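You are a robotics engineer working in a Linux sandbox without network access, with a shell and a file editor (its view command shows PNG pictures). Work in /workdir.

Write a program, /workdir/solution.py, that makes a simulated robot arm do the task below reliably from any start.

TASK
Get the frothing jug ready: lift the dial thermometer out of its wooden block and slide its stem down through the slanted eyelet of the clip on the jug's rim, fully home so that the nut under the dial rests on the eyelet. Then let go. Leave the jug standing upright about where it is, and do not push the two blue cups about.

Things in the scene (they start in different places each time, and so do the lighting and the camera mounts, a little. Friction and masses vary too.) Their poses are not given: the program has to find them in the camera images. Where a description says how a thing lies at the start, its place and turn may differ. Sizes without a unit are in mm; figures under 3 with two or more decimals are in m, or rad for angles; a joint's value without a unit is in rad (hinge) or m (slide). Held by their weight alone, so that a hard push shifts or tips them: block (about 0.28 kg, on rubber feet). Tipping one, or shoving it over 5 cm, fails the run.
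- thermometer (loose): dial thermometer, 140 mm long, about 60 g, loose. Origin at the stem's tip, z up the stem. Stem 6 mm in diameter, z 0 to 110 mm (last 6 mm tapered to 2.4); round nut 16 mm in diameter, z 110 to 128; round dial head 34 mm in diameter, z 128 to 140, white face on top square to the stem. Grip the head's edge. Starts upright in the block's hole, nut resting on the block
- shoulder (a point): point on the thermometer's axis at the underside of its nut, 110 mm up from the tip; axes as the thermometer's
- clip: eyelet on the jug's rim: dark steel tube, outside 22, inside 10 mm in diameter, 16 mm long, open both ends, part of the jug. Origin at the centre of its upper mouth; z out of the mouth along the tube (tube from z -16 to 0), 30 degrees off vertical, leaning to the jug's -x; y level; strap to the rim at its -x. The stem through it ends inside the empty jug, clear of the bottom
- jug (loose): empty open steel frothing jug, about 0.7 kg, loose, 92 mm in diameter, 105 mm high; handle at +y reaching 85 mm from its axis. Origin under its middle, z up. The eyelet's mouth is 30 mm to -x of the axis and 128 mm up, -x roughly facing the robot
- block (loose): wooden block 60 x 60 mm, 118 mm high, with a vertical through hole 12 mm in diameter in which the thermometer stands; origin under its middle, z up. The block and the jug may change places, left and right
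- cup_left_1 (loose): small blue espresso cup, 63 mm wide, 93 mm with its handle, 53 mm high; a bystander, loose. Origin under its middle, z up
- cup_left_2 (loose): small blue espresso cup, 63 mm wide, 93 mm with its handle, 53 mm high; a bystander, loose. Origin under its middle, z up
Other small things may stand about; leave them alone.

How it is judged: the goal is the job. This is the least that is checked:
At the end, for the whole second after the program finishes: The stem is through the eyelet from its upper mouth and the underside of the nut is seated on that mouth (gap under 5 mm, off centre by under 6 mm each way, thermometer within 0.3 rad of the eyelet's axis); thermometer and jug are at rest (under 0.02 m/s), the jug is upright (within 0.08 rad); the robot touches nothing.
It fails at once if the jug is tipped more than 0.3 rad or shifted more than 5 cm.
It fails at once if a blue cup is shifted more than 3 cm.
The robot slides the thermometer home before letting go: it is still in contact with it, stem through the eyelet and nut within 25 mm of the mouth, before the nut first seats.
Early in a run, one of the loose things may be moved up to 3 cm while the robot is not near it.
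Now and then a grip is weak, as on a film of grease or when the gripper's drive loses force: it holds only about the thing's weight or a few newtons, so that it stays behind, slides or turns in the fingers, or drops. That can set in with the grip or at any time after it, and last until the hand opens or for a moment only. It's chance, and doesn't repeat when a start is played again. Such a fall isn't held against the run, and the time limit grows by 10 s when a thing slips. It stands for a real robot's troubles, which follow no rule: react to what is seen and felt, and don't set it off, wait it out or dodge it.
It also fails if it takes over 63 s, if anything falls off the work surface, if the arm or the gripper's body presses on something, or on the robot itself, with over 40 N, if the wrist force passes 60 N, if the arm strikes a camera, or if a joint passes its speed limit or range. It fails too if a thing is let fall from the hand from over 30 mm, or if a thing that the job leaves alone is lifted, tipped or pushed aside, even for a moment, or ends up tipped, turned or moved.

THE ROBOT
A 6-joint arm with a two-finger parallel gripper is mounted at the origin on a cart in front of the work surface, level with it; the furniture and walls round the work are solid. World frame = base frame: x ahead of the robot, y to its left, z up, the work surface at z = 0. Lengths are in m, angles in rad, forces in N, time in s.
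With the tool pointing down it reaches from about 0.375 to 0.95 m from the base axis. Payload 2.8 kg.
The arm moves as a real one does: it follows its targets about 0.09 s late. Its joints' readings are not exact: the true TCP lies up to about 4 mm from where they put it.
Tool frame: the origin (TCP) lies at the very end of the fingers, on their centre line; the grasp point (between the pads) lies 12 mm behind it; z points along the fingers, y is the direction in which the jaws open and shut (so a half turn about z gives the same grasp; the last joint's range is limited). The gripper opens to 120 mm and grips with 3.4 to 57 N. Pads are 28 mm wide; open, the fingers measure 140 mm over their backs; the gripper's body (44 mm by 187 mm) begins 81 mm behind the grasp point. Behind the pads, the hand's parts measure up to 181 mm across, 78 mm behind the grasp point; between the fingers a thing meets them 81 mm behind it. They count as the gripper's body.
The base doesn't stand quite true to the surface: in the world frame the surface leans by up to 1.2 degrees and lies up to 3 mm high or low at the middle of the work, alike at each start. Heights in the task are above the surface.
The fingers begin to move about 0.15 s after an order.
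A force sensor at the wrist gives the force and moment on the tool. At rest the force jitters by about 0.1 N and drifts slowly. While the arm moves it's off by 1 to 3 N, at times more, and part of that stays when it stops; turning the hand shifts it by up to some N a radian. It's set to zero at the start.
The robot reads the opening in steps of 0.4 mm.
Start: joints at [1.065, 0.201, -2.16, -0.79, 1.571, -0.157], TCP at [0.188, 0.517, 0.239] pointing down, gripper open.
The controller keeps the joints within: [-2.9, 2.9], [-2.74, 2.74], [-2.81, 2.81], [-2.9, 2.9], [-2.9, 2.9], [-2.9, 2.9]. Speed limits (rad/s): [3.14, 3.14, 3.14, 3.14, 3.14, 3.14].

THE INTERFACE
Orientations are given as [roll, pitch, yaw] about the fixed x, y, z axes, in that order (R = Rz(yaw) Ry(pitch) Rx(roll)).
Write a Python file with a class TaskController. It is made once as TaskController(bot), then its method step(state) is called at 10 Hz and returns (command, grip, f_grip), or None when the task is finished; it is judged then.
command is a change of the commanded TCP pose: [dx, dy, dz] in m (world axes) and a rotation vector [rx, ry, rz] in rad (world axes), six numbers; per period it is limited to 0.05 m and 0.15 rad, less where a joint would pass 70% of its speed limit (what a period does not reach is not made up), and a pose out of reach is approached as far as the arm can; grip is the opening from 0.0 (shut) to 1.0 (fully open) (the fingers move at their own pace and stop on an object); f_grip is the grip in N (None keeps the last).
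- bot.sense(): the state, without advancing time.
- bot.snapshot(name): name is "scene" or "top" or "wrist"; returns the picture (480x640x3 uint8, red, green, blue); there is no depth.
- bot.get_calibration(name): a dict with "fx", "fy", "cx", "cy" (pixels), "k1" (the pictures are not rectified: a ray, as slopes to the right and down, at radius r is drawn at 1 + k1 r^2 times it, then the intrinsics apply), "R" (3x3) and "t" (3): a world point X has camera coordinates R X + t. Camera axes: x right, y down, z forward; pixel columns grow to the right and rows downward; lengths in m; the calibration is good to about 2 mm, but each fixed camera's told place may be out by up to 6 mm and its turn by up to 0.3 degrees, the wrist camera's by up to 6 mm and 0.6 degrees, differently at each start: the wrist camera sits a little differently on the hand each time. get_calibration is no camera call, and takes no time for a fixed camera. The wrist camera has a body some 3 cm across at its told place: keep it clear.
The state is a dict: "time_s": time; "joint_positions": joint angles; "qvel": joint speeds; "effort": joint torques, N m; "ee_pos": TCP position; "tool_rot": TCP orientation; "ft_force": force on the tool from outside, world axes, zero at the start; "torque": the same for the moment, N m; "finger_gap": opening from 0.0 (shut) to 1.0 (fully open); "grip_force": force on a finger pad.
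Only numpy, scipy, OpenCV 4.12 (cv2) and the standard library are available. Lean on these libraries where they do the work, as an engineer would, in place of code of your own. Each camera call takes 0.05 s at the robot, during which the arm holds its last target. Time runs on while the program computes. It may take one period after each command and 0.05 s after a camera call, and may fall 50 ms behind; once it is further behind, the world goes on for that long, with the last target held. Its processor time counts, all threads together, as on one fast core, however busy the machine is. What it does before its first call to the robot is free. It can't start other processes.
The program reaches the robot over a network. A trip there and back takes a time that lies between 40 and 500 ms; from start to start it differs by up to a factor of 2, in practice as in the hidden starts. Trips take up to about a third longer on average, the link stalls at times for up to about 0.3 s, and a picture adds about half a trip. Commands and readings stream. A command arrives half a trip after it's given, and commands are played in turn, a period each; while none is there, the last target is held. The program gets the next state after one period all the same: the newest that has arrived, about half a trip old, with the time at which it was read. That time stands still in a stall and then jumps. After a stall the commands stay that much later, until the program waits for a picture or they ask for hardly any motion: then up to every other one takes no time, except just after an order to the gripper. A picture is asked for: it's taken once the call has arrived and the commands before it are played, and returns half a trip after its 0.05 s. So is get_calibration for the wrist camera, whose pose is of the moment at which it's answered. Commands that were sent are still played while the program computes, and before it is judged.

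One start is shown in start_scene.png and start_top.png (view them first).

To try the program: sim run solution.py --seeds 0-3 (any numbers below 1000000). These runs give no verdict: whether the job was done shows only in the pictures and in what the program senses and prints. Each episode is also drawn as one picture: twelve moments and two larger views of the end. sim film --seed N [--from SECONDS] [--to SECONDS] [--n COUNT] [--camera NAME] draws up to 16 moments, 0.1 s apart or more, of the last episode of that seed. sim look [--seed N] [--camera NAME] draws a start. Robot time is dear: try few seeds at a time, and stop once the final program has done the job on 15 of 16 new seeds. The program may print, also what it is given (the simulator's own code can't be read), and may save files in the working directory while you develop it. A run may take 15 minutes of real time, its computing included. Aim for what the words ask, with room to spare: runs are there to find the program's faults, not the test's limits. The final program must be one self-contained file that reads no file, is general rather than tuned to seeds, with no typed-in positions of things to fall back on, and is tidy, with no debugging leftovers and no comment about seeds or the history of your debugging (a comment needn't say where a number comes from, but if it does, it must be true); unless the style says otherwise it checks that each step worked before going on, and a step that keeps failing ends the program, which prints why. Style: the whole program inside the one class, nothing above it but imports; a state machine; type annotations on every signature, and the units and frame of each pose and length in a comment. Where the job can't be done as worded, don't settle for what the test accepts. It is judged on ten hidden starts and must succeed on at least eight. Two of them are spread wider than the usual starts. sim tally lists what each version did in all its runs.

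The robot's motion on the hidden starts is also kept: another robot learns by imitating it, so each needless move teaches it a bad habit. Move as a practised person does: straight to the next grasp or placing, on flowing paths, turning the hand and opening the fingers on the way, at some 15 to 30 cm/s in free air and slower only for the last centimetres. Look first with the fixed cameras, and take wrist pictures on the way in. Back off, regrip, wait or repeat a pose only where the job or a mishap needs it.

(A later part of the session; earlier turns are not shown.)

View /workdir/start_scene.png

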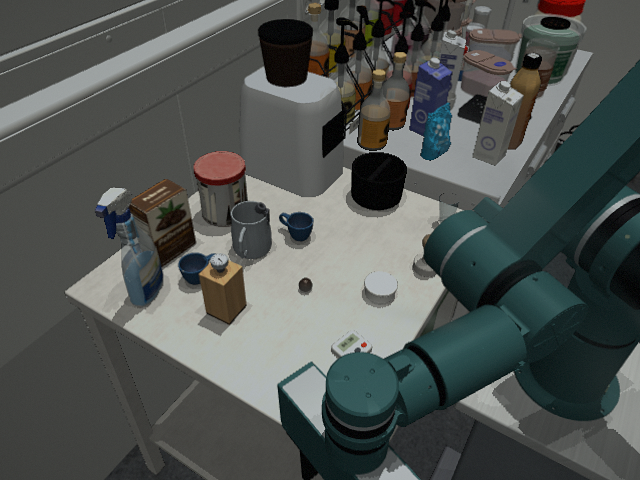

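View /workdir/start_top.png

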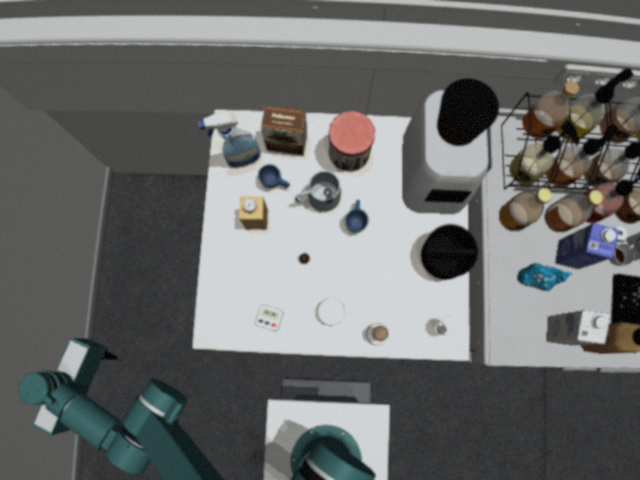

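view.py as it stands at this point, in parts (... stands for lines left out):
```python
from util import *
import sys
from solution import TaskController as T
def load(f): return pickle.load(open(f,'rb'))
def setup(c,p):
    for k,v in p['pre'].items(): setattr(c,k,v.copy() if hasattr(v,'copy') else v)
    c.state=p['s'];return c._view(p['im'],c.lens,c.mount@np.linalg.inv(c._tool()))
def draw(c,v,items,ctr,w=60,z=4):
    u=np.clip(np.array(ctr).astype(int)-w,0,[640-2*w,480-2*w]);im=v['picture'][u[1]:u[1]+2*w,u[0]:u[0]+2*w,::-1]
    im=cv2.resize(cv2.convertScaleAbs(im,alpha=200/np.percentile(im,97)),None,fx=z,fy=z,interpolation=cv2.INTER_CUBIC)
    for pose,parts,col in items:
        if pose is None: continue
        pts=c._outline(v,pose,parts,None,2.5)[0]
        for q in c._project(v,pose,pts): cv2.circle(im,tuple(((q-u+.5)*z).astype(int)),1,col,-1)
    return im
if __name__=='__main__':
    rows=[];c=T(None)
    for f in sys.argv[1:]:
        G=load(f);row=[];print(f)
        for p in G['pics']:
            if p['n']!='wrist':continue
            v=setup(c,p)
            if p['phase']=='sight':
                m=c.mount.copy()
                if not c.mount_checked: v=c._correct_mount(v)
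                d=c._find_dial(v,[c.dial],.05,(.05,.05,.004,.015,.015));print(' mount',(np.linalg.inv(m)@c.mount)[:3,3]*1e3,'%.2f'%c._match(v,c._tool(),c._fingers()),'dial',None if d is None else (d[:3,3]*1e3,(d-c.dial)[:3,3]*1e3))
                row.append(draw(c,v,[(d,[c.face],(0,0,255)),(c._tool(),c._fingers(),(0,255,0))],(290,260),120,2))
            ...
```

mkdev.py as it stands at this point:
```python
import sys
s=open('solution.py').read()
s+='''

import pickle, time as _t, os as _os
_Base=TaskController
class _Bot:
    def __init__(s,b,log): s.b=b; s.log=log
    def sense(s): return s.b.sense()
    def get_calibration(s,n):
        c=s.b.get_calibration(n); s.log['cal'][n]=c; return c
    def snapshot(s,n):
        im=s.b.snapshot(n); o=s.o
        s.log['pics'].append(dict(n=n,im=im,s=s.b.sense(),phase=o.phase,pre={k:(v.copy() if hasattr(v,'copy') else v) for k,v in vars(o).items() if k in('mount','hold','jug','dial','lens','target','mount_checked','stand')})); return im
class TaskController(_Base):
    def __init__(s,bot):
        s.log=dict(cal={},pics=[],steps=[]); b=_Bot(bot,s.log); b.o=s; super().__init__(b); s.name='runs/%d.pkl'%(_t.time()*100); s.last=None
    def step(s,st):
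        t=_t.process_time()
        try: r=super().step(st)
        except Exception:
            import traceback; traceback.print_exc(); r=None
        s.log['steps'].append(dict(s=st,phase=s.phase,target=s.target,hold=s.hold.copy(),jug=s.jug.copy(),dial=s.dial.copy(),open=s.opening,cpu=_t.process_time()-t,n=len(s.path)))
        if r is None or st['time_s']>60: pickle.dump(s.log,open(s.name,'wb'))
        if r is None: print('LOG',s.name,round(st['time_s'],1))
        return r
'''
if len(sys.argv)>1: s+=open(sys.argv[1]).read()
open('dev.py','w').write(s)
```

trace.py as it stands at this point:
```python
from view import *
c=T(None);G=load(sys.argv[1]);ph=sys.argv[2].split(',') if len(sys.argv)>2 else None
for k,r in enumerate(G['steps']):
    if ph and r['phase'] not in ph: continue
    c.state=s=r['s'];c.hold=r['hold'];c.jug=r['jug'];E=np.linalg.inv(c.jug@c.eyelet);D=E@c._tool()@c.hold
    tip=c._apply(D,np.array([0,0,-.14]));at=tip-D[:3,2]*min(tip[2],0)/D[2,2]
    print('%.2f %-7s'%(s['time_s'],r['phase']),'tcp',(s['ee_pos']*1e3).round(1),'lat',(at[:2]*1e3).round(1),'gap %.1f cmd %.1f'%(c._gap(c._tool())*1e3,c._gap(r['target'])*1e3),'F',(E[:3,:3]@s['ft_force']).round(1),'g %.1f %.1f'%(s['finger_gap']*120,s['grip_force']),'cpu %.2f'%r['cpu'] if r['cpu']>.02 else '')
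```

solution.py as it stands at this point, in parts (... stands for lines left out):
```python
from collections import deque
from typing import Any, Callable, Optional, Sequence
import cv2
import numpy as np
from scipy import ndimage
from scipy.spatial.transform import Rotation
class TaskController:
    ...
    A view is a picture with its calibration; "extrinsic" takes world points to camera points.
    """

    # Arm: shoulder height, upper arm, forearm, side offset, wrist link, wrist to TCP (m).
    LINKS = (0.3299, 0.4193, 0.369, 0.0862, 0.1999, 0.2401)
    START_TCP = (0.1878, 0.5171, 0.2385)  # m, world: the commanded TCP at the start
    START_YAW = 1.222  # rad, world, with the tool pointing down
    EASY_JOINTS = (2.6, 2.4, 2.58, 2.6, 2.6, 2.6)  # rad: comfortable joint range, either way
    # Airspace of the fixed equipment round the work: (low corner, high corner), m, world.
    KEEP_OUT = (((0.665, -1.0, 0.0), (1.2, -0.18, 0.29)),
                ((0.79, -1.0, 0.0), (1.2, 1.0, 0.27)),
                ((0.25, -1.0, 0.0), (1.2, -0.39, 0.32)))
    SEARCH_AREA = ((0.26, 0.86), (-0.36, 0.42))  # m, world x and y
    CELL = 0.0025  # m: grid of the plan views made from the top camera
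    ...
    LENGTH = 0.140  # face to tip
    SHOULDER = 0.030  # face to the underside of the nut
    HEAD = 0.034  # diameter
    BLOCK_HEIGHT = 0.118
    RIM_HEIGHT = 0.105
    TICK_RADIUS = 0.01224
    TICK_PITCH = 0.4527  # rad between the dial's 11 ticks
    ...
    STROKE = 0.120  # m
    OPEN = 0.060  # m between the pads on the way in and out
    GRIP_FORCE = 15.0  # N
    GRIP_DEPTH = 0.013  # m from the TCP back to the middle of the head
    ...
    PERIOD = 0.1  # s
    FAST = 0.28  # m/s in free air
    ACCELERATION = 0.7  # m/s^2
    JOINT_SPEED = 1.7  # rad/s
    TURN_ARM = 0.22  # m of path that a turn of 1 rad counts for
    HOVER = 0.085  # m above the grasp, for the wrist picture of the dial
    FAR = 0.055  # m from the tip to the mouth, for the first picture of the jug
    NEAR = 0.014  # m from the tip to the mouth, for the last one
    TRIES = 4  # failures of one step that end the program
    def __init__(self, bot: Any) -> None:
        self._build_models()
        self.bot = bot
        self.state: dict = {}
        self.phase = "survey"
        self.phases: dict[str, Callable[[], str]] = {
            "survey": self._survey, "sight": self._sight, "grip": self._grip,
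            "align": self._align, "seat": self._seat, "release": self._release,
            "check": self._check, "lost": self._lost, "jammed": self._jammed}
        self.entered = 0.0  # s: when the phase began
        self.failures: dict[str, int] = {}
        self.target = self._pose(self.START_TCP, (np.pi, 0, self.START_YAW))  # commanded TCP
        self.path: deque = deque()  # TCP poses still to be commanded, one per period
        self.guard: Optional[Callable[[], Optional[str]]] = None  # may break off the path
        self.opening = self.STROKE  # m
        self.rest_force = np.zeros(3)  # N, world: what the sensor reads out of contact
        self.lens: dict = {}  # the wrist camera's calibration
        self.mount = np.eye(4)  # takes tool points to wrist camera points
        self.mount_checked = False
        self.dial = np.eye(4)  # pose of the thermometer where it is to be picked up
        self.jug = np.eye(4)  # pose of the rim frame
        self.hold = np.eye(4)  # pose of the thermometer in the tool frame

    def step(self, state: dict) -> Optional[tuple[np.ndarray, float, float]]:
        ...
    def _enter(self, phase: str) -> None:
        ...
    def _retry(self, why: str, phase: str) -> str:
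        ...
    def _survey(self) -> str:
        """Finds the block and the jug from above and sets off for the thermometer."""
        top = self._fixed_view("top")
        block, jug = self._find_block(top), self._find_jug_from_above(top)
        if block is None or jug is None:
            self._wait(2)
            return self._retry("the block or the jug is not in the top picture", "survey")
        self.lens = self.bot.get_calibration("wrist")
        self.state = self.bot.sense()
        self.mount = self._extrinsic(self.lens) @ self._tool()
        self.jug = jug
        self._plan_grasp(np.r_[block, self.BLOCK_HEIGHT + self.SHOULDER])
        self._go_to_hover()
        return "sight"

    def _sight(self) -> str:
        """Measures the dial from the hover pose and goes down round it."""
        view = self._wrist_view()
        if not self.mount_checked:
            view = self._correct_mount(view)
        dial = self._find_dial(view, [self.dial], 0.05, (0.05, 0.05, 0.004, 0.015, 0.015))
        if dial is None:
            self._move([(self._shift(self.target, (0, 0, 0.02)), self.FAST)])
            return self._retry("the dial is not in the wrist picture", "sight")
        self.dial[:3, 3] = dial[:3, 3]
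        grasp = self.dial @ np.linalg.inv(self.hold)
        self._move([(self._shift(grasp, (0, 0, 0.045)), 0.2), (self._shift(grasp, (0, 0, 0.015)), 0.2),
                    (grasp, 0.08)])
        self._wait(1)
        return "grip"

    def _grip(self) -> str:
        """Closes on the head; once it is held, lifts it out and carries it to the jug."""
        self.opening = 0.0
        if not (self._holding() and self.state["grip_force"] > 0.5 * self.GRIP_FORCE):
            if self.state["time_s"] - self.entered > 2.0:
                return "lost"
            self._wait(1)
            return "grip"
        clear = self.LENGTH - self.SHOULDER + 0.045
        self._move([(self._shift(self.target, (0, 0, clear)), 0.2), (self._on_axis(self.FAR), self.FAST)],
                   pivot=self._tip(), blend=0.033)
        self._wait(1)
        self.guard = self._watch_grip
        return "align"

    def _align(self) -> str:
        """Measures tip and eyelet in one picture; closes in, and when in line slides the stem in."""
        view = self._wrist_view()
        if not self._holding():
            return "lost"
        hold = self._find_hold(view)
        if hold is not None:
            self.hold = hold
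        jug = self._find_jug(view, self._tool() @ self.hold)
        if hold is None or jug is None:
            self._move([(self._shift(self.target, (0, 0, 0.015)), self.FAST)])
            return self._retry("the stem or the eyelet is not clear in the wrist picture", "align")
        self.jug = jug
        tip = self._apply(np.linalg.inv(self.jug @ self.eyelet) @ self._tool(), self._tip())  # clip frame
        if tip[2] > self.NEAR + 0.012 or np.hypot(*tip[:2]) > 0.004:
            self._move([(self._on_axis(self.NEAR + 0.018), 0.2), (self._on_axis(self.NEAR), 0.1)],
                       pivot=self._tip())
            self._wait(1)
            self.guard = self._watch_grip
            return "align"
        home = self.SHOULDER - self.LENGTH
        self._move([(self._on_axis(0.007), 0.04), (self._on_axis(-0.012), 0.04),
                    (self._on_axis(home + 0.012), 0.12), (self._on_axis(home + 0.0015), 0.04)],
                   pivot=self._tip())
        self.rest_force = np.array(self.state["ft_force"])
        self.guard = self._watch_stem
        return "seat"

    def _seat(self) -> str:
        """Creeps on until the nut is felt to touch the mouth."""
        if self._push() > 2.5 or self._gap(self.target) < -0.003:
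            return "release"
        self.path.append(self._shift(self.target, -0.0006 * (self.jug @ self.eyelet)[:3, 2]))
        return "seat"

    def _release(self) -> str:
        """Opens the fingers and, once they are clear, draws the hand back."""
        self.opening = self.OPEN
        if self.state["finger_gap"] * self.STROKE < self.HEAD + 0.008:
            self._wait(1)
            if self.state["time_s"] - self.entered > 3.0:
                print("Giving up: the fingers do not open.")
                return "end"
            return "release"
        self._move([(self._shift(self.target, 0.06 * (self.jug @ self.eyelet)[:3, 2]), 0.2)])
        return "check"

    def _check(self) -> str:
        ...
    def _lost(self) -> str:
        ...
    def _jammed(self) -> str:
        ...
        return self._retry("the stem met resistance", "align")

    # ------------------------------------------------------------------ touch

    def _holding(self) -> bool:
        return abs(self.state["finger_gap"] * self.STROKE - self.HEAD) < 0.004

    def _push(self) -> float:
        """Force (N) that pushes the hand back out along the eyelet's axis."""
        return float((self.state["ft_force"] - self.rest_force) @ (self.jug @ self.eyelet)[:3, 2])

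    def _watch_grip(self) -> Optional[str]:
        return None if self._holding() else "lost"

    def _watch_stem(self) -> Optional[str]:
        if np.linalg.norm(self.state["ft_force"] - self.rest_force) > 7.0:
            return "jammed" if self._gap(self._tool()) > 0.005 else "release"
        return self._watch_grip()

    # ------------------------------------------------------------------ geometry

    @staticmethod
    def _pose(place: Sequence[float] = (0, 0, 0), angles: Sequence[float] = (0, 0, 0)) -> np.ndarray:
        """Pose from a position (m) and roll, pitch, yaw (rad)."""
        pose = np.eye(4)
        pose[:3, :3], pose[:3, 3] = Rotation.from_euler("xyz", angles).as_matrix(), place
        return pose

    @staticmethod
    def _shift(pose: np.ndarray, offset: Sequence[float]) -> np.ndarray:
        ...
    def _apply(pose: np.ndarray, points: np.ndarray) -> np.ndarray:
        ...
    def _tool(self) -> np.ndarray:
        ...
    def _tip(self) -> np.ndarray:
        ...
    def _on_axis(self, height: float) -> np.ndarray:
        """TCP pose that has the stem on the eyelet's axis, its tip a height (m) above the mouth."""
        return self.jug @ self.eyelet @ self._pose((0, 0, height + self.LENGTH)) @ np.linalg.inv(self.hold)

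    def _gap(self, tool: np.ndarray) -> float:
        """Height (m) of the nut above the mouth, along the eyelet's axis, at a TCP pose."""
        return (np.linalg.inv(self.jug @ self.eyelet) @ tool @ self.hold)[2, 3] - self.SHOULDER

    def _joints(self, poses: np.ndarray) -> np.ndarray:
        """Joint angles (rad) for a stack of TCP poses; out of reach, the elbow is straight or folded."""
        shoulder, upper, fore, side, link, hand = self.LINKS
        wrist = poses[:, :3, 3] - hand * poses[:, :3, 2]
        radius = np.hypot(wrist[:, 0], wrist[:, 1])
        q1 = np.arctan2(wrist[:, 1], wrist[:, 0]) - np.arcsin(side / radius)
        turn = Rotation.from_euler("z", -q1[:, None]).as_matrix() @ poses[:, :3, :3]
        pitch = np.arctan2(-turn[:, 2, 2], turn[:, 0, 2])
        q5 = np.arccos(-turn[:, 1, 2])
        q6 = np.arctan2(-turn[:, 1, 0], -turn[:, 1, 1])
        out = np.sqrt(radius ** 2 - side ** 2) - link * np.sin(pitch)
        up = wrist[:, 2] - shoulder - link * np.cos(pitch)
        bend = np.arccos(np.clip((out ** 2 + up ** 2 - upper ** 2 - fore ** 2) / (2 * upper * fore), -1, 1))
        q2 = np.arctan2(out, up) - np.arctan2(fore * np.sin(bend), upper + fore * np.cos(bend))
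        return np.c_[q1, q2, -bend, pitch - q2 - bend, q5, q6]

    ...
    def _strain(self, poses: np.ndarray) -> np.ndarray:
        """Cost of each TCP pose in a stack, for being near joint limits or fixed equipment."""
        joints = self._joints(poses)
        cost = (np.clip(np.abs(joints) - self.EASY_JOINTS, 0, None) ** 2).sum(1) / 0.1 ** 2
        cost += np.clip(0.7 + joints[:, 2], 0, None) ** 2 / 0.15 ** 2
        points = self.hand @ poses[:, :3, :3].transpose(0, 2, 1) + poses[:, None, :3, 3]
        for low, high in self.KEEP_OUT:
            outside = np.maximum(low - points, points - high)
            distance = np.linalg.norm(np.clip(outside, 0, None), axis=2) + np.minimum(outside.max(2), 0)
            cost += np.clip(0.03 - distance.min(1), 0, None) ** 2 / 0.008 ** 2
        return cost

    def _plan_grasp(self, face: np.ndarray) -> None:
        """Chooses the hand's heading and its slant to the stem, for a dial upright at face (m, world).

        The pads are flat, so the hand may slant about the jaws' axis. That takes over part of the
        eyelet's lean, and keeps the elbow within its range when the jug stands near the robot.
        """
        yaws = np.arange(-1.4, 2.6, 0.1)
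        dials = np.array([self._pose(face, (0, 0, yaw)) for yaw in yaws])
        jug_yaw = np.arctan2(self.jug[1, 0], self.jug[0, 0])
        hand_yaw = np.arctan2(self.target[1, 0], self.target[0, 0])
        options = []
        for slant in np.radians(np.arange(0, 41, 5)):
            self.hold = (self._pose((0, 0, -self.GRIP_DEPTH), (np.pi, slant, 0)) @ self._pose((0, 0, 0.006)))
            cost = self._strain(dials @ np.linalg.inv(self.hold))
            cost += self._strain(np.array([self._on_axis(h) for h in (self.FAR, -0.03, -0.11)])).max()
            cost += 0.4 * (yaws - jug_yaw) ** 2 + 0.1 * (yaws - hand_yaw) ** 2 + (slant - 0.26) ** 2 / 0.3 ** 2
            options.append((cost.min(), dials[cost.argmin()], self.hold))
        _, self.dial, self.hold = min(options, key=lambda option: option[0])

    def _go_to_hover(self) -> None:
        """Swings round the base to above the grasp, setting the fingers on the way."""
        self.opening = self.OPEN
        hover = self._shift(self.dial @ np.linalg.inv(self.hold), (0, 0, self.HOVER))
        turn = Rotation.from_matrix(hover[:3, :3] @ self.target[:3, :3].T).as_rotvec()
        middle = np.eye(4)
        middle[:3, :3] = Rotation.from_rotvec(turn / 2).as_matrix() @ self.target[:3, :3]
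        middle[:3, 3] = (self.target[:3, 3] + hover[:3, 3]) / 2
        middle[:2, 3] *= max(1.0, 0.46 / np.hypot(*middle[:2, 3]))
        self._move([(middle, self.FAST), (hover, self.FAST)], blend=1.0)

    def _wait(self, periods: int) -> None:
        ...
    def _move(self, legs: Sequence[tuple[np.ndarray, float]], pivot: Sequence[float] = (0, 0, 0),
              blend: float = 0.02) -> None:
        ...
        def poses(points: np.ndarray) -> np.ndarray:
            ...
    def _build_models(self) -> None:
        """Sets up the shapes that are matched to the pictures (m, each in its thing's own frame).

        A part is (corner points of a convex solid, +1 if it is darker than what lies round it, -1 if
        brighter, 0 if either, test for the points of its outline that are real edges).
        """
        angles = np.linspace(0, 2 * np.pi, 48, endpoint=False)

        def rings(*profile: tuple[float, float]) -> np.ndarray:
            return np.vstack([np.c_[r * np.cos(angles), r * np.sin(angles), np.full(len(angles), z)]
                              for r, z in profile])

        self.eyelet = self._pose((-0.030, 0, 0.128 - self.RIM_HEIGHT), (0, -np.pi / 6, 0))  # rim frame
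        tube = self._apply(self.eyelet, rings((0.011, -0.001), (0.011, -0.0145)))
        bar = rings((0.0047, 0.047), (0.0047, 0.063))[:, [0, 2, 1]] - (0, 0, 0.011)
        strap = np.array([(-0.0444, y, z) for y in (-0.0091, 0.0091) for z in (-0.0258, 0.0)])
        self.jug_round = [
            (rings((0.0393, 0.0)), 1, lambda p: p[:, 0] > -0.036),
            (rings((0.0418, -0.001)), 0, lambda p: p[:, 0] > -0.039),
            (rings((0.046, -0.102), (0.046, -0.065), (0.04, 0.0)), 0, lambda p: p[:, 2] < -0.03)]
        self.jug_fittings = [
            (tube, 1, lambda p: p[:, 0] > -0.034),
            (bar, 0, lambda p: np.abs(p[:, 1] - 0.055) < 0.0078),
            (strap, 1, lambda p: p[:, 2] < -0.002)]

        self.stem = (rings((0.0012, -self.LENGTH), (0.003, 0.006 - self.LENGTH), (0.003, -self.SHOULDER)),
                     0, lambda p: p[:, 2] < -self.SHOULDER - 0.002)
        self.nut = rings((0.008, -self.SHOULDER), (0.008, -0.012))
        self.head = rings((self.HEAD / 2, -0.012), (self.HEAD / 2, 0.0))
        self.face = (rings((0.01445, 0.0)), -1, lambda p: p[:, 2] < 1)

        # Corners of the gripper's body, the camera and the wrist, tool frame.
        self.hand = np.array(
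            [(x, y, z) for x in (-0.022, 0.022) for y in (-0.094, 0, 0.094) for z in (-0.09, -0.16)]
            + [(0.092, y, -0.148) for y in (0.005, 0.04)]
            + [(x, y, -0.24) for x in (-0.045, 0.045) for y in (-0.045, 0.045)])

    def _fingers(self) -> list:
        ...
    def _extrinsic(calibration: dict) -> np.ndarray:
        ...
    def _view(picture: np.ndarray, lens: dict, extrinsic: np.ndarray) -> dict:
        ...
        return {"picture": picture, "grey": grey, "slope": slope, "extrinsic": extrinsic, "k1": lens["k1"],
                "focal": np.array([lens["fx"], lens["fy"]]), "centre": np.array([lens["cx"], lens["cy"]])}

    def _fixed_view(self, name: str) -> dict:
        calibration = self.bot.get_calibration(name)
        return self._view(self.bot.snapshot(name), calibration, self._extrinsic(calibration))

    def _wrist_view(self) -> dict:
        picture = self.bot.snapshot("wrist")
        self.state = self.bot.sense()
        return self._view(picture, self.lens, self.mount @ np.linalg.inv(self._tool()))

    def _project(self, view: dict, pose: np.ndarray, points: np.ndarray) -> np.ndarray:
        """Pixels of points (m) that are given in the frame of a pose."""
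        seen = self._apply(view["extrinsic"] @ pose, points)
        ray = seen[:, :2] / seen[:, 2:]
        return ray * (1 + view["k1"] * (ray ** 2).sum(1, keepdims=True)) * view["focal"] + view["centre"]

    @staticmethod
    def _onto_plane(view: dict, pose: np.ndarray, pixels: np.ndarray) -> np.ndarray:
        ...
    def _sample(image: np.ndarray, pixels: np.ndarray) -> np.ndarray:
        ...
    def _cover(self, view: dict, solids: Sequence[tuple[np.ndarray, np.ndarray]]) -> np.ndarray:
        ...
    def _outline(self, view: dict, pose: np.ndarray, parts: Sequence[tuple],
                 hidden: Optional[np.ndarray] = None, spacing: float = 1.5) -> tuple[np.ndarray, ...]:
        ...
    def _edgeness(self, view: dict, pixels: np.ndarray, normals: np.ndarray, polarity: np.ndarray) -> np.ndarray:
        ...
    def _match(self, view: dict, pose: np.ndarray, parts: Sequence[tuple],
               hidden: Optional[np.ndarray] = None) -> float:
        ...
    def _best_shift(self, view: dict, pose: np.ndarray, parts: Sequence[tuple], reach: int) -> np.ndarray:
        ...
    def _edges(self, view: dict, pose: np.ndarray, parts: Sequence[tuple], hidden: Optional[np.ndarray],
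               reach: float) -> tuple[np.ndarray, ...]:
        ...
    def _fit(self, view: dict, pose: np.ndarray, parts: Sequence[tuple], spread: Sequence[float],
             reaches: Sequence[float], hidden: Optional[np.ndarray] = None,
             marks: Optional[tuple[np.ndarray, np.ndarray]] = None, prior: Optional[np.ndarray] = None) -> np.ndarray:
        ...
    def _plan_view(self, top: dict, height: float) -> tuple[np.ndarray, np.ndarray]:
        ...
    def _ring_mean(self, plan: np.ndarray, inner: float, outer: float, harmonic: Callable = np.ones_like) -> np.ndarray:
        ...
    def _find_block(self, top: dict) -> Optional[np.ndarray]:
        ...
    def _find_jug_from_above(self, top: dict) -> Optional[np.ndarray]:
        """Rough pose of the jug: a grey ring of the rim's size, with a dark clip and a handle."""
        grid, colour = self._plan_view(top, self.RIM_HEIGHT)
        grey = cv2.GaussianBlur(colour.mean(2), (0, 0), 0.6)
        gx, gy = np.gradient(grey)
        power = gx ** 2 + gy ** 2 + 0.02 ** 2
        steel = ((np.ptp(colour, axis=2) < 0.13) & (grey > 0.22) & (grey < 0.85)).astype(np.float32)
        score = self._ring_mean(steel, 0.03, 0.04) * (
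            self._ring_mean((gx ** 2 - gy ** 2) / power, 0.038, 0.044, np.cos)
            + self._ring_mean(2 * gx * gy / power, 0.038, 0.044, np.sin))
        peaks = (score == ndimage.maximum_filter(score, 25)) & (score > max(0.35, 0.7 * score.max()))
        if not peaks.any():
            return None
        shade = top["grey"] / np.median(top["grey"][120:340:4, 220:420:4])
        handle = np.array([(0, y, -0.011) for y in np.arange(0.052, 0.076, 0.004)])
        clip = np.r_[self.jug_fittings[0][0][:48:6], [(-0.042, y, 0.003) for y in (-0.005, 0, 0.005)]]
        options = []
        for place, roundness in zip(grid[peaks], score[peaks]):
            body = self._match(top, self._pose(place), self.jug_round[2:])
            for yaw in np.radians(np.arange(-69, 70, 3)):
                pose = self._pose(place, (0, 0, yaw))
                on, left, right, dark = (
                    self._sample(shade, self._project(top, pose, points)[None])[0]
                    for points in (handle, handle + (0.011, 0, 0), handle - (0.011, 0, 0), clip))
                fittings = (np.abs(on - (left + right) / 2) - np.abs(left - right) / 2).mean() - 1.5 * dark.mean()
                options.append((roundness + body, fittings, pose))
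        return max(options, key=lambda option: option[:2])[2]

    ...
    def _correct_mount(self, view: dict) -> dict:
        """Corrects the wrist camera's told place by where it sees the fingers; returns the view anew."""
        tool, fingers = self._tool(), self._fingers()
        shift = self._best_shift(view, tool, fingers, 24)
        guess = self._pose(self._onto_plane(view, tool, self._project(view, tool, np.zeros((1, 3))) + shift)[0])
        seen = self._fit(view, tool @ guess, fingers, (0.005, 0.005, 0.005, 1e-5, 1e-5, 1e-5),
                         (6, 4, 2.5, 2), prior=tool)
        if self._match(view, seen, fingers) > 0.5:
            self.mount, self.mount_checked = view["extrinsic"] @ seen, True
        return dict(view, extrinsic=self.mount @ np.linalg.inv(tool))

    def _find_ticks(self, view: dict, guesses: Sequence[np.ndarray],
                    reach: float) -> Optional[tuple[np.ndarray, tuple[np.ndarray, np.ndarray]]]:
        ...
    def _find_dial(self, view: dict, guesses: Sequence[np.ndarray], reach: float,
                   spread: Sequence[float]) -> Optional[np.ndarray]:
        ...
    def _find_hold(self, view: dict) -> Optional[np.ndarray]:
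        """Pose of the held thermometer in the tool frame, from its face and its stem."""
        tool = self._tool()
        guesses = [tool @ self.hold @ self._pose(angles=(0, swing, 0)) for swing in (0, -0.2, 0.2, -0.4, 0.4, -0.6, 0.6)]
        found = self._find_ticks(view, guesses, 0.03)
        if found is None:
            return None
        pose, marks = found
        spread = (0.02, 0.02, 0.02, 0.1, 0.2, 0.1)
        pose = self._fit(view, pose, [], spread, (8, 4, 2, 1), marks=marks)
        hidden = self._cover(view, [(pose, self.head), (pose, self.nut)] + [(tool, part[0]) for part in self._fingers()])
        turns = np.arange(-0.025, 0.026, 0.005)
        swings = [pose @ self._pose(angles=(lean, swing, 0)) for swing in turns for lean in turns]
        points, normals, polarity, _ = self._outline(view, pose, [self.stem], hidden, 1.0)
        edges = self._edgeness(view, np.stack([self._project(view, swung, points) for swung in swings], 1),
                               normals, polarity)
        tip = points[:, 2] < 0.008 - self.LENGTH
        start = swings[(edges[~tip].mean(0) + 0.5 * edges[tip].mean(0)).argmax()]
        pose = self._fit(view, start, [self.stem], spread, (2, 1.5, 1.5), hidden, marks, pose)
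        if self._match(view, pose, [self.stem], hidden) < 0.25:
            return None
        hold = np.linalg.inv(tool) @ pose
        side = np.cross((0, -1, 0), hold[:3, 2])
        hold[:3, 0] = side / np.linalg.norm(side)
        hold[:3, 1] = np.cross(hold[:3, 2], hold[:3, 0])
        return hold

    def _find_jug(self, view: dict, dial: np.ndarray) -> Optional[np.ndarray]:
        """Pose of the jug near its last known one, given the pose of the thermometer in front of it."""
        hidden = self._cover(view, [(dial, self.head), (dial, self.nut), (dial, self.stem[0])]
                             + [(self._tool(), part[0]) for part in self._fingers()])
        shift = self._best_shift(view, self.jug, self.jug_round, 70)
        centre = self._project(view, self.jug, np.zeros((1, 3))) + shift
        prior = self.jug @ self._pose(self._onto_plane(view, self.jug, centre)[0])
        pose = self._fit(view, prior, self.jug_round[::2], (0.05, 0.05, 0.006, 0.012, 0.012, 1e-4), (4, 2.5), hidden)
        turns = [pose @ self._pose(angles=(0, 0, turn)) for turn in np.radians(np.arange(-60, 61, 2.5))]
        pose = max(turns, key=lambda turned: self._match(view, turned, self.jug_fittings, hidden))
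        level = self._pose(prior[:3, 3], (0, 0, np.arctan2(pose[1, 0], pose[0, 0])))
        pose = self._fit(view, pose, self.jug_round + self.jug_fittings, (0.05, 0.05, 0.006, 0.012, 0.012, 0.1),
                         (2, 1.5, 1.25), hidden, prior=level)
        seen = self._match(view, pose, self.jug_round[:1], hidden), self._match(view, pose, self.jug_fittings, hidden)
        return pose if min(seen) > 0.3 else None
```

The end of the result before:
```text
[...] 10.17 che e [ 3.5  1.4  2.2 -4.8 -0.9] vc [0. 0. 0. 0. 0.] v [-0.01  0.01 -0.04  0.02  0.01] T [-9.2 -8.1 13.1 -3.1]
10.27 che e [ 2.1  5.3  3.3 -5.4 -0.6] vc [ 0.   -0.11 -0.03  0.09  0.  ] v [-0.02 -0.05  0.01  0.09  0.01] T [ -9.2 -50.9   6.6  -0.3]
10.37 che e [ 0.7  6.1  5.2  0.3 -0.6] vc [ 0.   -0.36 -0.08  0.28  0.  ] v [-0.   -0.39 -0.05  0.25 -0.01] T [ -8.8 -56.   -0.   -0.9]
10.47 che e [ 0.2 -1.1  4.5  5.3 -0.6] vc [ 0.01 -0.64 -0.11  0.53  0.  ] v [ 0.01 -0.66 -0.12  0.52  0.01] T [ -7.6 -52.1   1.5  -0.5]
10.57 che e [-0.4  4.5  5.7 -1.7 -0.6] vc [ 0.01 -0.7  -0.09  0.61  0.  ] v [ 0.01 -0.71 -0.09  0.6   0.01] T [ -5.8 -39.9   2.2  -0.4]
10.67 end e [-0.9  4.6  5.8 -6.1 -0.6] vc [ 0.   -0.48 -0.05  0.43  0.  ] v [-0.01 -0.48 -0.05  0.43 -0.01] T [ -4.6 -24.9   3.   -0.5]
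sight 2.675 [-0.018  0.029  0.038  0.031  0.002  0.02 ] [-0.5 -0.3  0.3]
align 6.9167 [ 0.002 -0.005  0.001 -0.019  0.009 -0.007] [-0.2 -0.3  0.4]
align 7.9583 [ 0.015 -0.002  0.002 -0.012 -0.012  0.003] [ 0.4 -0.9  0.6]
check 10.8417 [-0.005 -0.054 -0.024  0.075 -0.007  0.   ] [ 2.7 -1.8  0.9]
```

```bash
cd /workdir; cat > j2.py <<'E'
from view import *
from scipy.interpolate import CubicHermiteSpline as H
def fk(q):
    d1,a2,a3,d4,d5,d6=T.LINKS
    ry=lambda a:Ro.from_euler('y',a).as_matrix();rz=lambda a:Ro.from_euler('z',a).as_matrix();R1=rz(q[0])
    R2=R1@ry(q[1]);R3=R2@ry(-q[2]);R4=R3@ry(q[3]);R6=R4@rz(q[4]-np.pi/2)@ry(np.pi/2)@rz(q[5]+np.pi)
    M=np.eye(4);M[:3,:3]=R6;M[:3,3]=[0,0,d1]+a2*R2[:,2]+a3*R3[:,2]+d4*R1[:,1]+d5*R4[:,2]+d6*R6[:,2];return M
c=T(None)
for f in sys.argv[1:]:
    G=load(f);print(f)
    for p in G['pics']:
        if p['phase']not in('align','check'):continue
        v=setup(c,p);t=p['s']['time_s'];S=[r['s'] for r in G['steps'] if r['s']['time_s']<t-.01][-3:]+[p['s']]
        d=c._tool()@c.hold if p['phase']=='align' else c.jug@c.eyelet@c._pose((0,0,.03))
        j=c._find_jug(v,d);rel=np.linalg.inv(fk(p['s']['joint_positions']))@j@c.eyelet
        h=H([s['time_s'] for s in S[-2:]],[s['joint_positions'] for s in S[-2:]],[s['qvel'] for s in S[-2:]])
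        print(p['phase'],'dt %.2f'%(t-S[-2]['time_s']),*[((fk(h(t-dt))@rel)[:3,3]*1e3).round(1) for dt in(0,.05,.1)],'last move',np.sign(S[-1]['joint_positions']-S[0]['joint_positions'])[:5],((S[-1]['joint_positions']-S[0]['joint_positions'])*1e3)[:4].round(0),p['s']['effort'][:4].round(0))
E
python3 j2.py runs/179921593938.pkl runs/179921593903.pkl runs/179921593919.pkl runs/179921593960.pkl
```

```text
runs/179921593938.pkl
align dt 0.16 [589.4 239.4 118. ] [589.7 239.1 118.7] [590.3 238.5 119.9] last move [ 1.  1. -1. -1. -1.] [ 53.  26. -15. -66.] [10. -4.  7. -7.]
align dt 0.17 [590.4 239.5 121.1] [589.7 239.7 120.5] [588.8 239.6 119.8] last move [-1.  1.  1. -1. -1.] [ -1.  52.  15. -43.] [-10. -13.  21.  -7.]
align dt 0.17 [590.4 240.1 120.6] [589.5 240.1 120. ] [588.4 239.8 119.7] last move [-1.  1.  1. -1. -1.] [ -0.  35.   2. -26.] [-1. -9. 21. -7.]
check dt 0.16 [589.9 240.9 122.3] [591.3 240.7 121.6] [593.3 240.5 119.7] last move [ 1. -1. -1.  1. -1.] [  18. -115.  -44.   69.] [ 10. -41.   4.  -1.]
runs/179921593903.pkl
align dt 0.17 [599.7 -80.  120.4] [599.7 -80.2 121. ] [599.9 -80.1 122. ] last move [-1.  1. -1. -1.  1.] [-39.  26. -20. -77.] [-8. -1.  7. -7.]
align dt 0.17 [601.9 -80.5 124.8] [600.9 -80.  123.8] [599.4 -79.5 122.5] last move [-1.  1.  1. -1.  1.] [ -2.  65.   5. -58.] [ -7. -10.  20.  -7.]
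align dt 0.16 [600.3 -80.1 122.5] [599.8 -79.8 122.2] [599.1 -79.6 122.4] last move [-1.  1.  1. -1.  1.] [ -0.  43.   5. -30.] [-3. -5. 20. -7.]
check dt 0.17 [601.9 -79.2 125.1] [602.8 -79.8 124.5] [604.4 -80.4 122.7] last move [ 1. -1. -1.  1.  1.] [   0. -128.  -52.   73.] [ -5. -38.   3.  -1.]
runs/179921593919.pkl
align dt 0.14 [517.1 269.3 117.9] [516.7 268.4 117.7] [516.1 266.8 117.2] last move [ 1.  1.  1. -1. -1.] [ 62.  30.  14. -27.] [10. -3. 24. -7.]
align dt 0.15 [516.5 267.8 118.5] [515.9 268.2 118.1] [515.1 268.5 117.8] last move [-1.  1.  1. -1. -1.] [-17.  50.   1. -55.] [-10. -11.  11.  -7.]
align dt 0.15 [516.5 268.4 117.8] [515.9 268.4 117.6] [515.5 268.4 118.1] last move [-1.  1. -1. -1.  1.] [ -4.  29.  -4. -32.] [-10.  -7.   6.  -7.]
check dt 0.14 [518.3 268.9 120.9] [519.9 268.6 120.1] [521.7 268.1 117.9] last move [ 1. -1. -1.  1. -1.] [  31. -110.  -17.   97.] [  9. -38.   3.  -1.]
runs/179921593960.pkl
align dt 0.34 [ 444.5 -109.2  119.5] [ 444.  -109.2  119.1] [ 443.6 -108.8  118.9] last move [-1. -1. -1. -1.  1.] [-175. -106. -118. -102.] [ -9. -13.  10.  -7.]
align dt 0.17 [ 444.6 -108.2  121.7] [ 444.3 -108.2  121.5] [ 443.8 -108.1  121.5] last move [ 1.  1. -1. -1. -1.] [  6.  77.  -7. -83.] [10.  6.  7. -7.]
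check dt 0.17 [ 445.9 -108.6  123.4] [ 447.1 -109.1  122.8] [ 448.5 -110.   120.9] last move [ 1. -1. -1.  1.  1.] [   0. -170.  -22.  142.] [ -3. -24.   4.  -1.]
```

```bash
cd /workdir; cat > b1.py <<'E'
from view import *
from scipy.optimize import least_squares
c=T(None);A=np.linspace(0,2*np.pi,48,endpoint=False)
def rings(*pf): return np.vstack([np.c_[r*np.cos(A),r*np.sin(A),np.full(48,z)] for r,z in pf])
names='ro zo re e0 e1 hz hr px pw pz rb zb rb2 zb2 zi'.split()
g=np.array([.041,-.001,.011,-.001,-.0145,-.011,.0046,-.0435,.009,-.0253,.045,-.1,.045,-.065,0]);g0=g.copy()
sig=np.array([2,1,.3,1,1,3,1,2,1,3,2,3,2,10,.5])*1e-3
def model(g):
    ro,zo,re,e0,e1,hz,hr,px,pw,pz,rb,zb,rb2,zb2,zi=g
    P=[rings((.0385,zi)),rings((ro,zo)),rings((rb,zb),(rb2,zb2),(.04,0)),c._apply(c.eyelet,rings((re,e0),(re,e1))),rings((hr,.047),(hr,.063))[:,[0,2,1]]+(0,0,hz),np.array([(px,y,z) for y in(-pw,pw) for z in(pz,0)])]
    old=c.jug_round+c.jug_fittings;return [(p,o[1],o[2]) for p,o in zip(P,old)]
V=[]
for f in sys.argv[1:]:
    for p in load(f)['pics']:
        if p['phase'] in('align','check'):
            v=setup(c,p);d=c._tool()@c.hold if p['phase']=='align' else c.jug@c.eyelet@c._pose((0,0,.03))
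            if p['phase']=='align': d=c._tool()@c._find_hold(v)
            j=c._find_jug(v,d);V.append([v,j,c._cover(v,[(d,c.head),(d,c.nut),(d,c.stem[0])]),j.copy(),f,p['phase']])
for it in range(5):
    parts=model(g);H=np.diag(1/sig**2)*4;b=H@(g0-g);st=[[] for _ in parts]
    for w in V:
        v,j,hid,j0=w[:4];lev=c._pose(j[:3,3],(0,0,np.arctan2(j[1,0],j[0,0])));sp=np.array((.05,.05,.05,.012,.012,.1))
        j=w[1]=c._fit(v,j,parts,sp,(2,1.5,1.25),hid,prior=lev);Js=[];Es=[];Ws=[]
        for k,pt in enumerate(parts):
            X,n,e,wt=c._edges(v,j,[pt],hid,1.5)
            if not len(X):continue
            wt=wt/(1+(e/.6)**2)**2;u=c._project(v,j,X);st[k].append([wt.mean(),(wt*e).sum()/(wt.sum()+1e-9)])
            J=[((c._project(v,j@c._pose(d[:3],d[3:]),X)-u)*n).sum(1)/1e-5 for d in np.eye(6)*1e-5]
            near=np.linalg.norm(X[:,None]-pt[0],axis=2);iw=1/(near+1e-5)**4;iw/=iw.sum(1,keepdims=True)
            for d in np.eye(len(g))*1e-5: J.append(((c._project(v,j,X+iw@(model(g+d)[k][0]-pt[0]))-u)*n).sum(1)/1e-5)
            Js.append(np.array(J).T);Es.append(e);Ws.append(wt)
        J=np.vstack(Js);e=np.concatenate(Es);wt=np.concatenate(Ws);N=J.T*wt@J;N[:6,:6]+=np.diag(1/sp**2);r=J.T*wt@e
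        K=N[6:,:6]@np.linalg.inv(N[:6,:6]);H+=N[6:,6:]-K@N[:6,6:];b+=r[6:]-K@r[:6]
    g=g+np.linalg.solve(H,b)
print(dict(zip(names,(g*1e3).round(2).tolist())));print([np.mean(s,0) for s in st])
for v,j,hid,j0,f,ph in V:
    E=j@c.eyelet;x=''
    if ph=='check':
        d=c._find_dial(v,[E@c._pose((0,0,.03),(0,a,0)) for a in(0,-.15,.15)],.02,(.02,.02,.02,.2,.2));d=np.linalg.inv(E)@d;x=(c._apply(d,np.array([0,0,-.03]))*1e3,d[:2,2])
    print(f[-9:],ph,E[:3,3]*1e3,((E-j0@c.eyelet)[:3,3]*1e3).round(1),Ro.from_matrix(j[:3,:3]).as_euler('xyz',degrees=True).round(1),x)
E
OMP_NUM_THREADS=1 python3 b1.py runs/*.pkl
```

```text
{'ro': 40.88, 'zo': 0.6, 're': 10.8, 'e0': -1.99, 'e1': -14.98, 'hz': -11.05, 'hr': 4.63, 'px': -43.8, 'pw': 8.78, 'pz': -25.29, 'rb': 45.89, 'zb': -99.73, 'rb2': 46.02, 'zb2': -66.42, 'zi': -0.59}
[array([ 1.1523, -0.0461]), array([0.7975, 0.0625]), array([0.9435, 0.0129]), array([ 1.1451, -0.0253]), array([ 0.986 , -0.0029]), array([ 0.9545, -0.0049])]
93903.pkl align [597.6788 -79.911  128.038 ] [-2.   0.1  7.6] [ -0.6  -1.2 -11.6] 
93903.pkl align [600.2634 -80.6122 131.3557] [-1.7 -0.1  6.5] [ -0.7  -1.5 -11.7] 
93903.pkl align [598.6547 -80.2782 129.1596] [-1.6 -0.2  6.7] [ -0.6  -1.2 -11.7] 
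93903.pkl check [600.8917 -79.7823 130.3391] [-1.  -0.6  5.2] [ -0.9  -0.8 -11.3] (array([-2.1818, -0.6472, -0.4922]), array([-0.0065, -0.0046]))
93919.pkl align [514.6386 269.4813 126.122 ] [-2.5  0.2  8.2] [  0.4  -1.4 -28.4] 
93919.pkl align [514.6784 268.0433 125.973 ] [-1.9  0.2  7.5] [  0.4  -1.2 -28.3] 
93919.pkl align [514.6533 268.5458 125.3671] [-1.8  0.2  7.5] [  0.4  -1.2 -28.3] 
93919.pkl check [517.0394 268.6392 126.5224] [-1.3 -0.2  5.6] [ -0.2  -1.1 -30.1] (array([-2.33  ,  0.5544, -0.7448]), array([-0.0022, -0.003 ]))
93938.pkl align [587.1003 238.8828 125.3933] [-2.3 -0.5  7.4] [-0.4 -1.1 -7.1] 
93938.pkl align [588.6995 239.1184 127.6624] [-1.7 -0.3  6.6] [-0.3 -1.2 -7. ] 
93938.pkl align [588.6496 239.6662 127.1307] [-1.7 -0.4  6.6] [-0.3 -1.2 -6.9] 
93938.pkl check [589.0353 240.1798 127.552 ] [-0.9 -0.7  5.3] [-0.7 -1.  -7.5] (array([-2.6138,  0.7495, -0.5657]), array([0.0095, 0.001 ]))
93960.pkl align [ 442.9369 -109.2272  127.1106] [-1.5  0.   7.6] [ -0.1  -1.  -24.3] 
93960.pkl align [ 443.4935 -108.6209  128.3674] [-1.1 -0.4  6.6] [ -0.7  -0.9 -24. ] 
93960.pkl check [ 445.8678 -109.1753  128.9945] [ 0.  -0.6  5.6] [ -0.5  -0.4 -24.2] (array([-2.3668,  0.2588, -0.1092]), array([-0.0094,  0.0113]))
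```

```bash
cd /workdir; python3 - <<'E'
s=open('solution.py').read()
def rep(a,b):
    global s
    assert a in s,a
    s=s.replace(a,b)
def between(a,b,new):
    global s
    i=s.index(a);j=s.index(b,i);s=s[:i]+new+s[j:]
between("        tube = self._apply","        self.stem = ",'''        tube = self._apply(self.eyelet, rings((0.0108, -0.002), (0.0108, -0.015)))
        bar = rings((0.0046, 0.047), (0.0046, 0.063))[:, [0, 2, 1]] - (0, 0, 0.011)
        strap = np.array([(-0.0438, y, z) for y in (-0.0088, 0.0088) for z in (-0.0253, 0.0)])
        self.jug_round = [
            (rings((0.0385, -0.0006)), 1, lambda p: p[:, 0] > -0.036),
            (rings((0.0409, 0.0006)), 0, lambda p: p[:, 0] > -0.039),
            (rings((0.0459, -0.0997), (0.046, -0.0664), (0.04, 0.0)), 0, lambda p: p[:, 2] < -0.03)]
        self.jug_fittings = [
            (tube, 1, lambda p: p[:, 0] > -0.034),
            (bar, 0, lambda p: np.abs(p[:, 1] - 0.055) < 0.0078),
            (strap, 1, lambda p: p[:, 2] < -0.002)]

''')
between("    START_TCP","    EASY_JOINTS","    START_JOINTS = (1.065, 0.201, -2.16, -0.79, 1.571, -0.157)  # rad\n")
rep("self._pose(self.START_TCP, (np.pi, 0, self.START_YAW))","self._forward(self.START_JOINTS)")
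rep("    def _joints(self",'''    def _forward(self, joints: Sequence[float]) -> np.ndarray:
        """TCP pose for joint angles (rad)."""
        shoulder, upper, fore, side, link, hand = self.LINKS
        q1, q2, q3, q4, q5, q6 = joints
        return np.linalg.multi_dot([
            self._pose((0, 0, shoulder), (0, q2, q1)), self._pose((0, side, upper), (0, -q3, 0)),
            self._pose((0, 0, fore), (0, q4, 0)), self._pose((0, 0, link), (0, np.pi / 2, q5 - np.pi / 2)),
            self._pose((0, 0, hand), (0, 0, q6 + np.pi))])

    def _joints(self''')
between("    def _wrist_view","    def _project",'''    def _wrist_view(self) -> dict:
        """A wrist picture; "tool" is the TCP's pose at the moment when it was taken."""
        picture = self.bot.snapshot("wrist")
        self.state = self.bot.sense()
        tool = self._forward(self.state["joint_positions"] - self.PICTURE_AGE * np.array(self.state["qvel"]))
        return dict(self._view(picture, self.lens, self.mount @ np.linalg.inv(tool)), tool=tool)

''')
rep("    TRIES = 4","    PICTURE_AGE = 0.08  # s by which a picture is older than the state that follows it\n    TRIES = 4")
rep("tool, fingers = self._tool(), self._fingers()",'tool, fingers = view["tool"], self._fingers()')
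rep("        tool = self._tool()\n        guesses",'        tool = view["tool"]\n        guesses')
rep("[(self._tool(), part[0])",'[(view["tool"], part[0])')
rep("self._find_jug(view, self._tool() @ self.hold)",'self._find_jug(view, view["tool"] @ self.hold)')
rep("        self.hold = np.eye(4)","        self.gate = np.eye(4)  # pose of the tip, with the dial frame's axes, as it passes the mouth\n        self.hold = np.eye(4)")
between("        self.jug = jug\n        tip =","    def _release",'''        self.jug = jug
        tip = self._apply(np.linalg.inv(jug @ self.eyelet) @ self.target, self._tip())  # clip frame
        in_line = self._choose_gate()
        if not in_line or tip[2] > self.NEAR + 0.012 or np.hypot(*tip[:2]) > 0.005:
            self._move([(self._on_axis(self.NEAR + 0.018), 0.2), (self._on_axis(self.NEAR), 0.08)],
                       pivot=self._tip())
            self._wait(2)
            self.guard = self._watch_grip
            return "align"
        home = self.SHOULDER - self.LENGTH
        self._move([(self._on_axis(self.NEAR - 0.007), 0.05), (self._on_axis(0.003), 0.04),
                    (self._on_axis(-0.008), 0.03), (self._on_axis(home + 0.012), 0.13),
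                    (self._on_axis(home + 0.004), 0.04), (self._on_axis(home), 0.015)], pivot=self._tip())
        self.forces.clear()
        self.forces.append(self.state["ft_force"])
        self.guard = self._watch_stem
        return "seat"

    def _seat(self) -> str:
        """Creeps on, never far ahead of the measured pose, until the nut is felt to touch the mouth."""
        gap, aim = self._gap(self._tool()), self._gap(self.target)
        if (gap < 0.004 and self._push() > 2.0) or gap < -0.004:
            return "release"
        self.path.append(self._shift(self.target, -np.clip(aim - gap + 0.001, 0, 0.0005) * self.gate[:3, 2]))
        return self._watch_stem() or "seat"

''')
rep("        self.rest_force = np.zeros(3)  # N, world: what the sensor reads out of contact","        self.forces: deque = deque(maxlen=5)  # N, world: the sensor's last readings out of contact")
between("    def _push(","    def _watch_grip",'''    def _push(self) -> float:
        """Force (N) that pushes the hand back out along the stem."""
        return float((self.state["ft_force"] - np.median(self.forces, axis=0)) @ self.gate[:3, 2])

''')
between("    def _watch_stem","    # ------------------------------------------------------------------ geometry",'''    def _watch_stem(self) -> Optional[str]:
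        if self._gap(self._tool()) > 0.005:
            if np.linalg.norm(self.state["ft_force"] - np.median(self.forces, axis=0)) > 7.0:
                return "jammed"
            self.forces.append(self.state["ft_force"])
        elif self._push() > 4.0:
            return "release"
        return self._watch_grip()

''')
rep("return self.jug @ self.eyelet @ self._pose((0, 0, height + self.LENGTH))","return self.gate @ self._pose((0, 0, height + self.LENGTH))")
rep("(np.linalg.inv(self.jug @ self.eyelet) @ tool @ self.hold)[2, 3]","(np.linalg.inv(self.gate) @ tool @ self.hold)[2, 3]")
rep("        options = []\n        for slant","        self.gate, options = self.jug @ self.eyelet, []\n        for slant")
rep("    def _go_to_hover",'''    def _choose_gate(self) -> bool:
        """Sets how the thermometer is to pass the mouth; tells whether its present attitude will do."""
        mouth, held = self.jug @ self.eyelet, self.target @ self.hold
        options = []
        for spin in np.arange(-1.0, 1.01, 0.1):
            self.gate = mouth @ self._pose(angles=(0, 0, spin))
            turn = Rotation.from_matrix(self.gate[:3, :3] @ held[:3, :3].T).magnitude()
            strain = self._strain(np.array([self._on_axis(h) for h in (self.NEAR, -0.05, -0.11)])).max()
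            options.append((strain + 4 * turn ** 2 + 4 * spin ** 2, turn, self.gate))
        _, turn, self.gate = min(options, key=lambda option: option[0])
        in_line = turn < 0.25 and held[:3, 2] @ mouth[:3, 2] > np.cos(0.045)
        if in_line:
            self.gate[:3, :3] = held[:3, :3]
        return in_line

    def _go_to_hover''')
rep("blend=0.033)\n        self._wait(1)","blend=0.033)\n        self._wait(1)")
rep("0.06 * (self.jug @ self.eyelet)[:3, 2]","0.06 * self.gate[:3, 2]")
open('solution.py','w').write(s)
v=open('view.py').read()
v=v.replace("c.state=p['s'];return c._view(p['im'],c.lens,c.mount@np.linalg.inv(c._tool()))","c.state=p['s'];c.bot=type('B',(),dict(snapshot=lambda s,n:p['im'],sense=lambda s:p['s']))();return c._wrist_view()").replace("d=c._tool()@c.hold","d=v['tool']@c.hold").replace("(c._tool(),c._fingers()","(v['tool'],c._fingers()").replace("c._match(v,c._tool()","c._match(v,v['tool']")
open('view.py','w').write(v)
m=open('mkdev.py').read().replace("jug=s.jug.copy(),","jug=s.jug.copy(),gate=s.gate.copy(),").replace("'stand')","'stand','gate')");open('mkdev.py','w').write(m)
t=open('trace.py').read().replace("c.jug=r['jug'];","c.jug=r['jug'];c.gate=r['gate'];");open('trace.py','w').write(t)
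E
cat > summ.py <<'E'
from view import *
c=T(None)
for f in sys.argv[1:]:
    G=load(f);S=G['steps'];lat=[];push=[];lift=[]
    for r in S:
        c.state=s=r['s'];c.hold=r['hold'];c.gate=r['gate'];D=np.linalg.inv(c.gate)@c._tool()@c.hold;tip=c._apply(D,np.array([0,0,-.14]));at=tip-D[:3,2]*min(tip[2],0)/D[2,2];g=c._gap(c._tool())
        if r['phase'] in('seat','release'): lat.append([g,*at[:2],*(c.gate[:3,:3].T@s['ft_force'])])
        d=(c._tool()@c.hold)[:3,3]-r['dial'][:3,3]
        if r['phase']=='align' and .002<d[2]<.11 and np.hypot(*d[:2])<.02: u=r['dial'][:2,3]/np.hypot(*r['dial'][:2,3]);lift.append([d[:2]@u,d[1]*u[0]-d[0]*u[1]])
    L=np.array(lat);o=f[-9:]+' T %.1f'%S[-1]['s']['time_s']+' pics '+''.join(p['phase'][0] for p in G['pics'])
    if len(lift): o+=' lift %s'%(np.array(lift)[np.abs(lift).argmax(0),[0,1]]*1e3).round(1)
    if len(L):
        e=L[(L[:,0]<.113)&(L[:,0]>.102)];m=L[(L[:,0]<=.102)&(L[:,0]>.005)];F=L[:,3:]-np.median(L[:,3:],0)
        if len(e) and len(m): o+=' entry %.1f run %.1f Fway %.1f endgap %.1f Fseat %.1f'%(np.hypot(*e[:,1:3].T).max()*1e3,np.hypot(*m[:,1:3].T).max()*1e3,np.linalg.norm(F[L[:,0]>.005],axis=1).max(),L[:,0].min()*1e3,F[-8:,2].max())
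    gf=[r['s']['grip_force'] for r in S if r['phase'] in('align','seat')];o+=' mingrip %.1f elbow %.2f'%(min(gf+[99]),min(r['s']['joint_positions'][2] for r in S))
    p=G['pics'][-1]
    if p['phase']=='check':
        v=setup(c,p);E=c.jug@c.eyelet;j0=c.jug;d=c._find_dial(v,[E@c._pose((0,0,.03),(0,a,0)) for a in(0,-.15,.15)],.02,(.02,.02,.02,.2,.2))
        if d is not None:
            j=c._find_jug(v,d)
            if j is not None: d=np.linalg.inv(j@c.eyelet)@d;o+=' | shoulder %s tilt %.2f jugmove %.1f'%((c._apply(d,np.array([0,0,-.03]))*1e3).round(1),np.arccos(d[2,2]),np.hypot(*(j-j0)[:2,3])*1e3)
    print(o)
E
mkdir -p old; mv runs/* old/; python3 mkdev.py; sim run dev.py --seeds 10-17 | grep -v drawn; python3 summ.py runs/*
```

```text
seed 10: ran (13.37 s, 0.25 s of it while the program computed)
  peaks (forces smoothed over 0.04 s; joint_speed as a share of its limit): {'wrist_N': 3.97, 'joint_speed': 0.23}
  printed:
    LOG runs/179921616091.pkl 11.9
seed 11: ran (14.87 s, 0.52 s of it while the program computed)
  peaks (forces smoothed over 0.04 s; joint_speed as a share of its limit): {'wrist_N': 6.1, 'joint_speed': 0.23}
  printed:
    7.1 s: the stem or the eyelet is not clear in the wrist picture; trying again.
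    7.7 s: the stem or the eyelet is not clear in the wrist picture; trying again.
    8.2 s: the stem or the eyelet is not clear in the wrist picture; trying again.
    LOG runs/179921616097.pkl 13.4
seed 12: ran (13.35 s, 0.19 s of it while the program computed)
  peaks (forces smoothed over 0.04 s; joint_speed as a share of its limit): {'wrist_N': 5.19, 'joint_speed': 0.33}
  printed:
    LOG runs/179921616083.pkl 11.9
seed 13: ran (13.22 s, 0.3 s of it while the program computed)
  peaks (forces smoothed over 0.04 s; joint_speed as a share of its limit): {'wrist_N': 5.03, 'joint_speed': 0.34}
  printed:
    LOG runs/179921616109.pkl 11.7
seed 14: ran (21.07 s, 0.53 s of it while the program computed)
  peaks (forces smoothed over 0.04 s; joint_speed as a share of its limit): {'wrist_N': 8.15, 'joint_speed': 0.5}
  printed:
    12.2 s: the stem met resistance; trying again.
    14.6 s: the stem met resistance; trying again.
    LOG runs/179921619524.pkl 19.6
seed 15: ran (13.27 s, 0.27 s of it while the program computed)
  peaks (forces smoothed over 0.04 s; joint_speed as a share of its limit): {'wrist_N': 5.78, 'joint_speed': 0.35}
  printed:
    6.6 s: the stem or the eyelet is not clear in the wrist picture; trying again.
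    7.1 s: the stem or the eyelet is not clear in the wrist picture; trying again.
    LOG runs/179921619621.pkl 11.8
seed 16: ran (14.08 s, 0.16 s of it while the program computed)
  peaks (forces smoothed over 0.04 s; joint_speed as a share of its limit): {'wrist_N': 5.79, 'joint_speed': 0.34}
  printed:
    LOG runs/179921620337.pkl 12.6
seed 17: ran (12.29 s, 0.23 s of it while the program computed)
  peaks (forces smoothed over 0.04 s; joint_speed as a share of its limit): {'wrist_N': 6.09, 'joint_speed': 0.38}
  printed:
    LOG runs/179921620499.pkl 10.8
8 run
16083.pkl T 11.9 pics ssaac lift [-4.1  0.2] entry 0.7 run 1.8 Fway 1.7 endgap -0.5 Fseat 5.0 mingrip 15.0 elbow -2.36 | shoulder [-2.5  0.5 -0.6] tilt 0.01 jugmove 0.7
16091.pkl T 11.9 pics ssaac lift [-3.2 -0.5] entry 1.0 run 4.4 Fway 2.7 endgap -0.2 Fseat 4.3 mingrip 15.0 elbow -2.58 | shoulder [-3.2  0.9 -0.8] tilt 0.00 jugmove 0.9
16097.pkl T 13.4 pics ssaaaaac lift [-4.2  1. ] entry 0.5 run 4.3 Fway 2.5 endgap -0.7 Fseat 5.7 mingrip 15.0 elbow -2.58 | shoulder [-2.9 -0.4 -0.3] tilt 0.01 jugmove 0.4
16109.pkl T 11.7 pics ssaac lift [-4.2  0.4] entry 0.5 run 4.4 Fway 2.0 endgap -0.5 Fseat 4.3 mingrip 15.0 elbow -2.38 | shoulder [-3.6  1.3 -1.9] tilt 0.01 jugmove 1.6
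19524.pkl T 19.6 pics ssaaaaaaac lift [-3.7 -0.4] entry 5.7 run 6.2 Fway 2.8 endgap -4.3 Fseat 6.8 mingrip 15.0 elbow -2.81 | shoulder [-2.   0.9 -0.6] tilt 0.01 jugmove 4.5
19621.pkl T 11.8 pics ssaaaac lift [-4.3  0.6] entry 1.1 run 4.0 Fway 1.8 endgap -0.9 Fseat 6.1 mingrip 15.0 elbow -2.58 | shoulder [-2.3 -0.4  0.2] tilt 0.00 jugmove 0.8
20337.pkl T 12.6 pics ssaac lift [-3.8 -0.2] entry 0.8 run 1.7 Fway 1.5 endgap -0.8 Fseat 6.1 mingrip 15.0 elbow -2.40 | shoulder [-2.8  0.5 -0.6] tilt 0.01 jugmove 0.9
20499.pkl T 10.8 pics ssaac lift [-3.7 -0.3] entry 1.0 run 4.4 Fway 2.7 endgap -0.6 Fseat 6.4 mingrip 15.0 elbow -2.55 | shoulder [-2.1  1.3  0.3] tilt 0.01 jugmove 0.0
```

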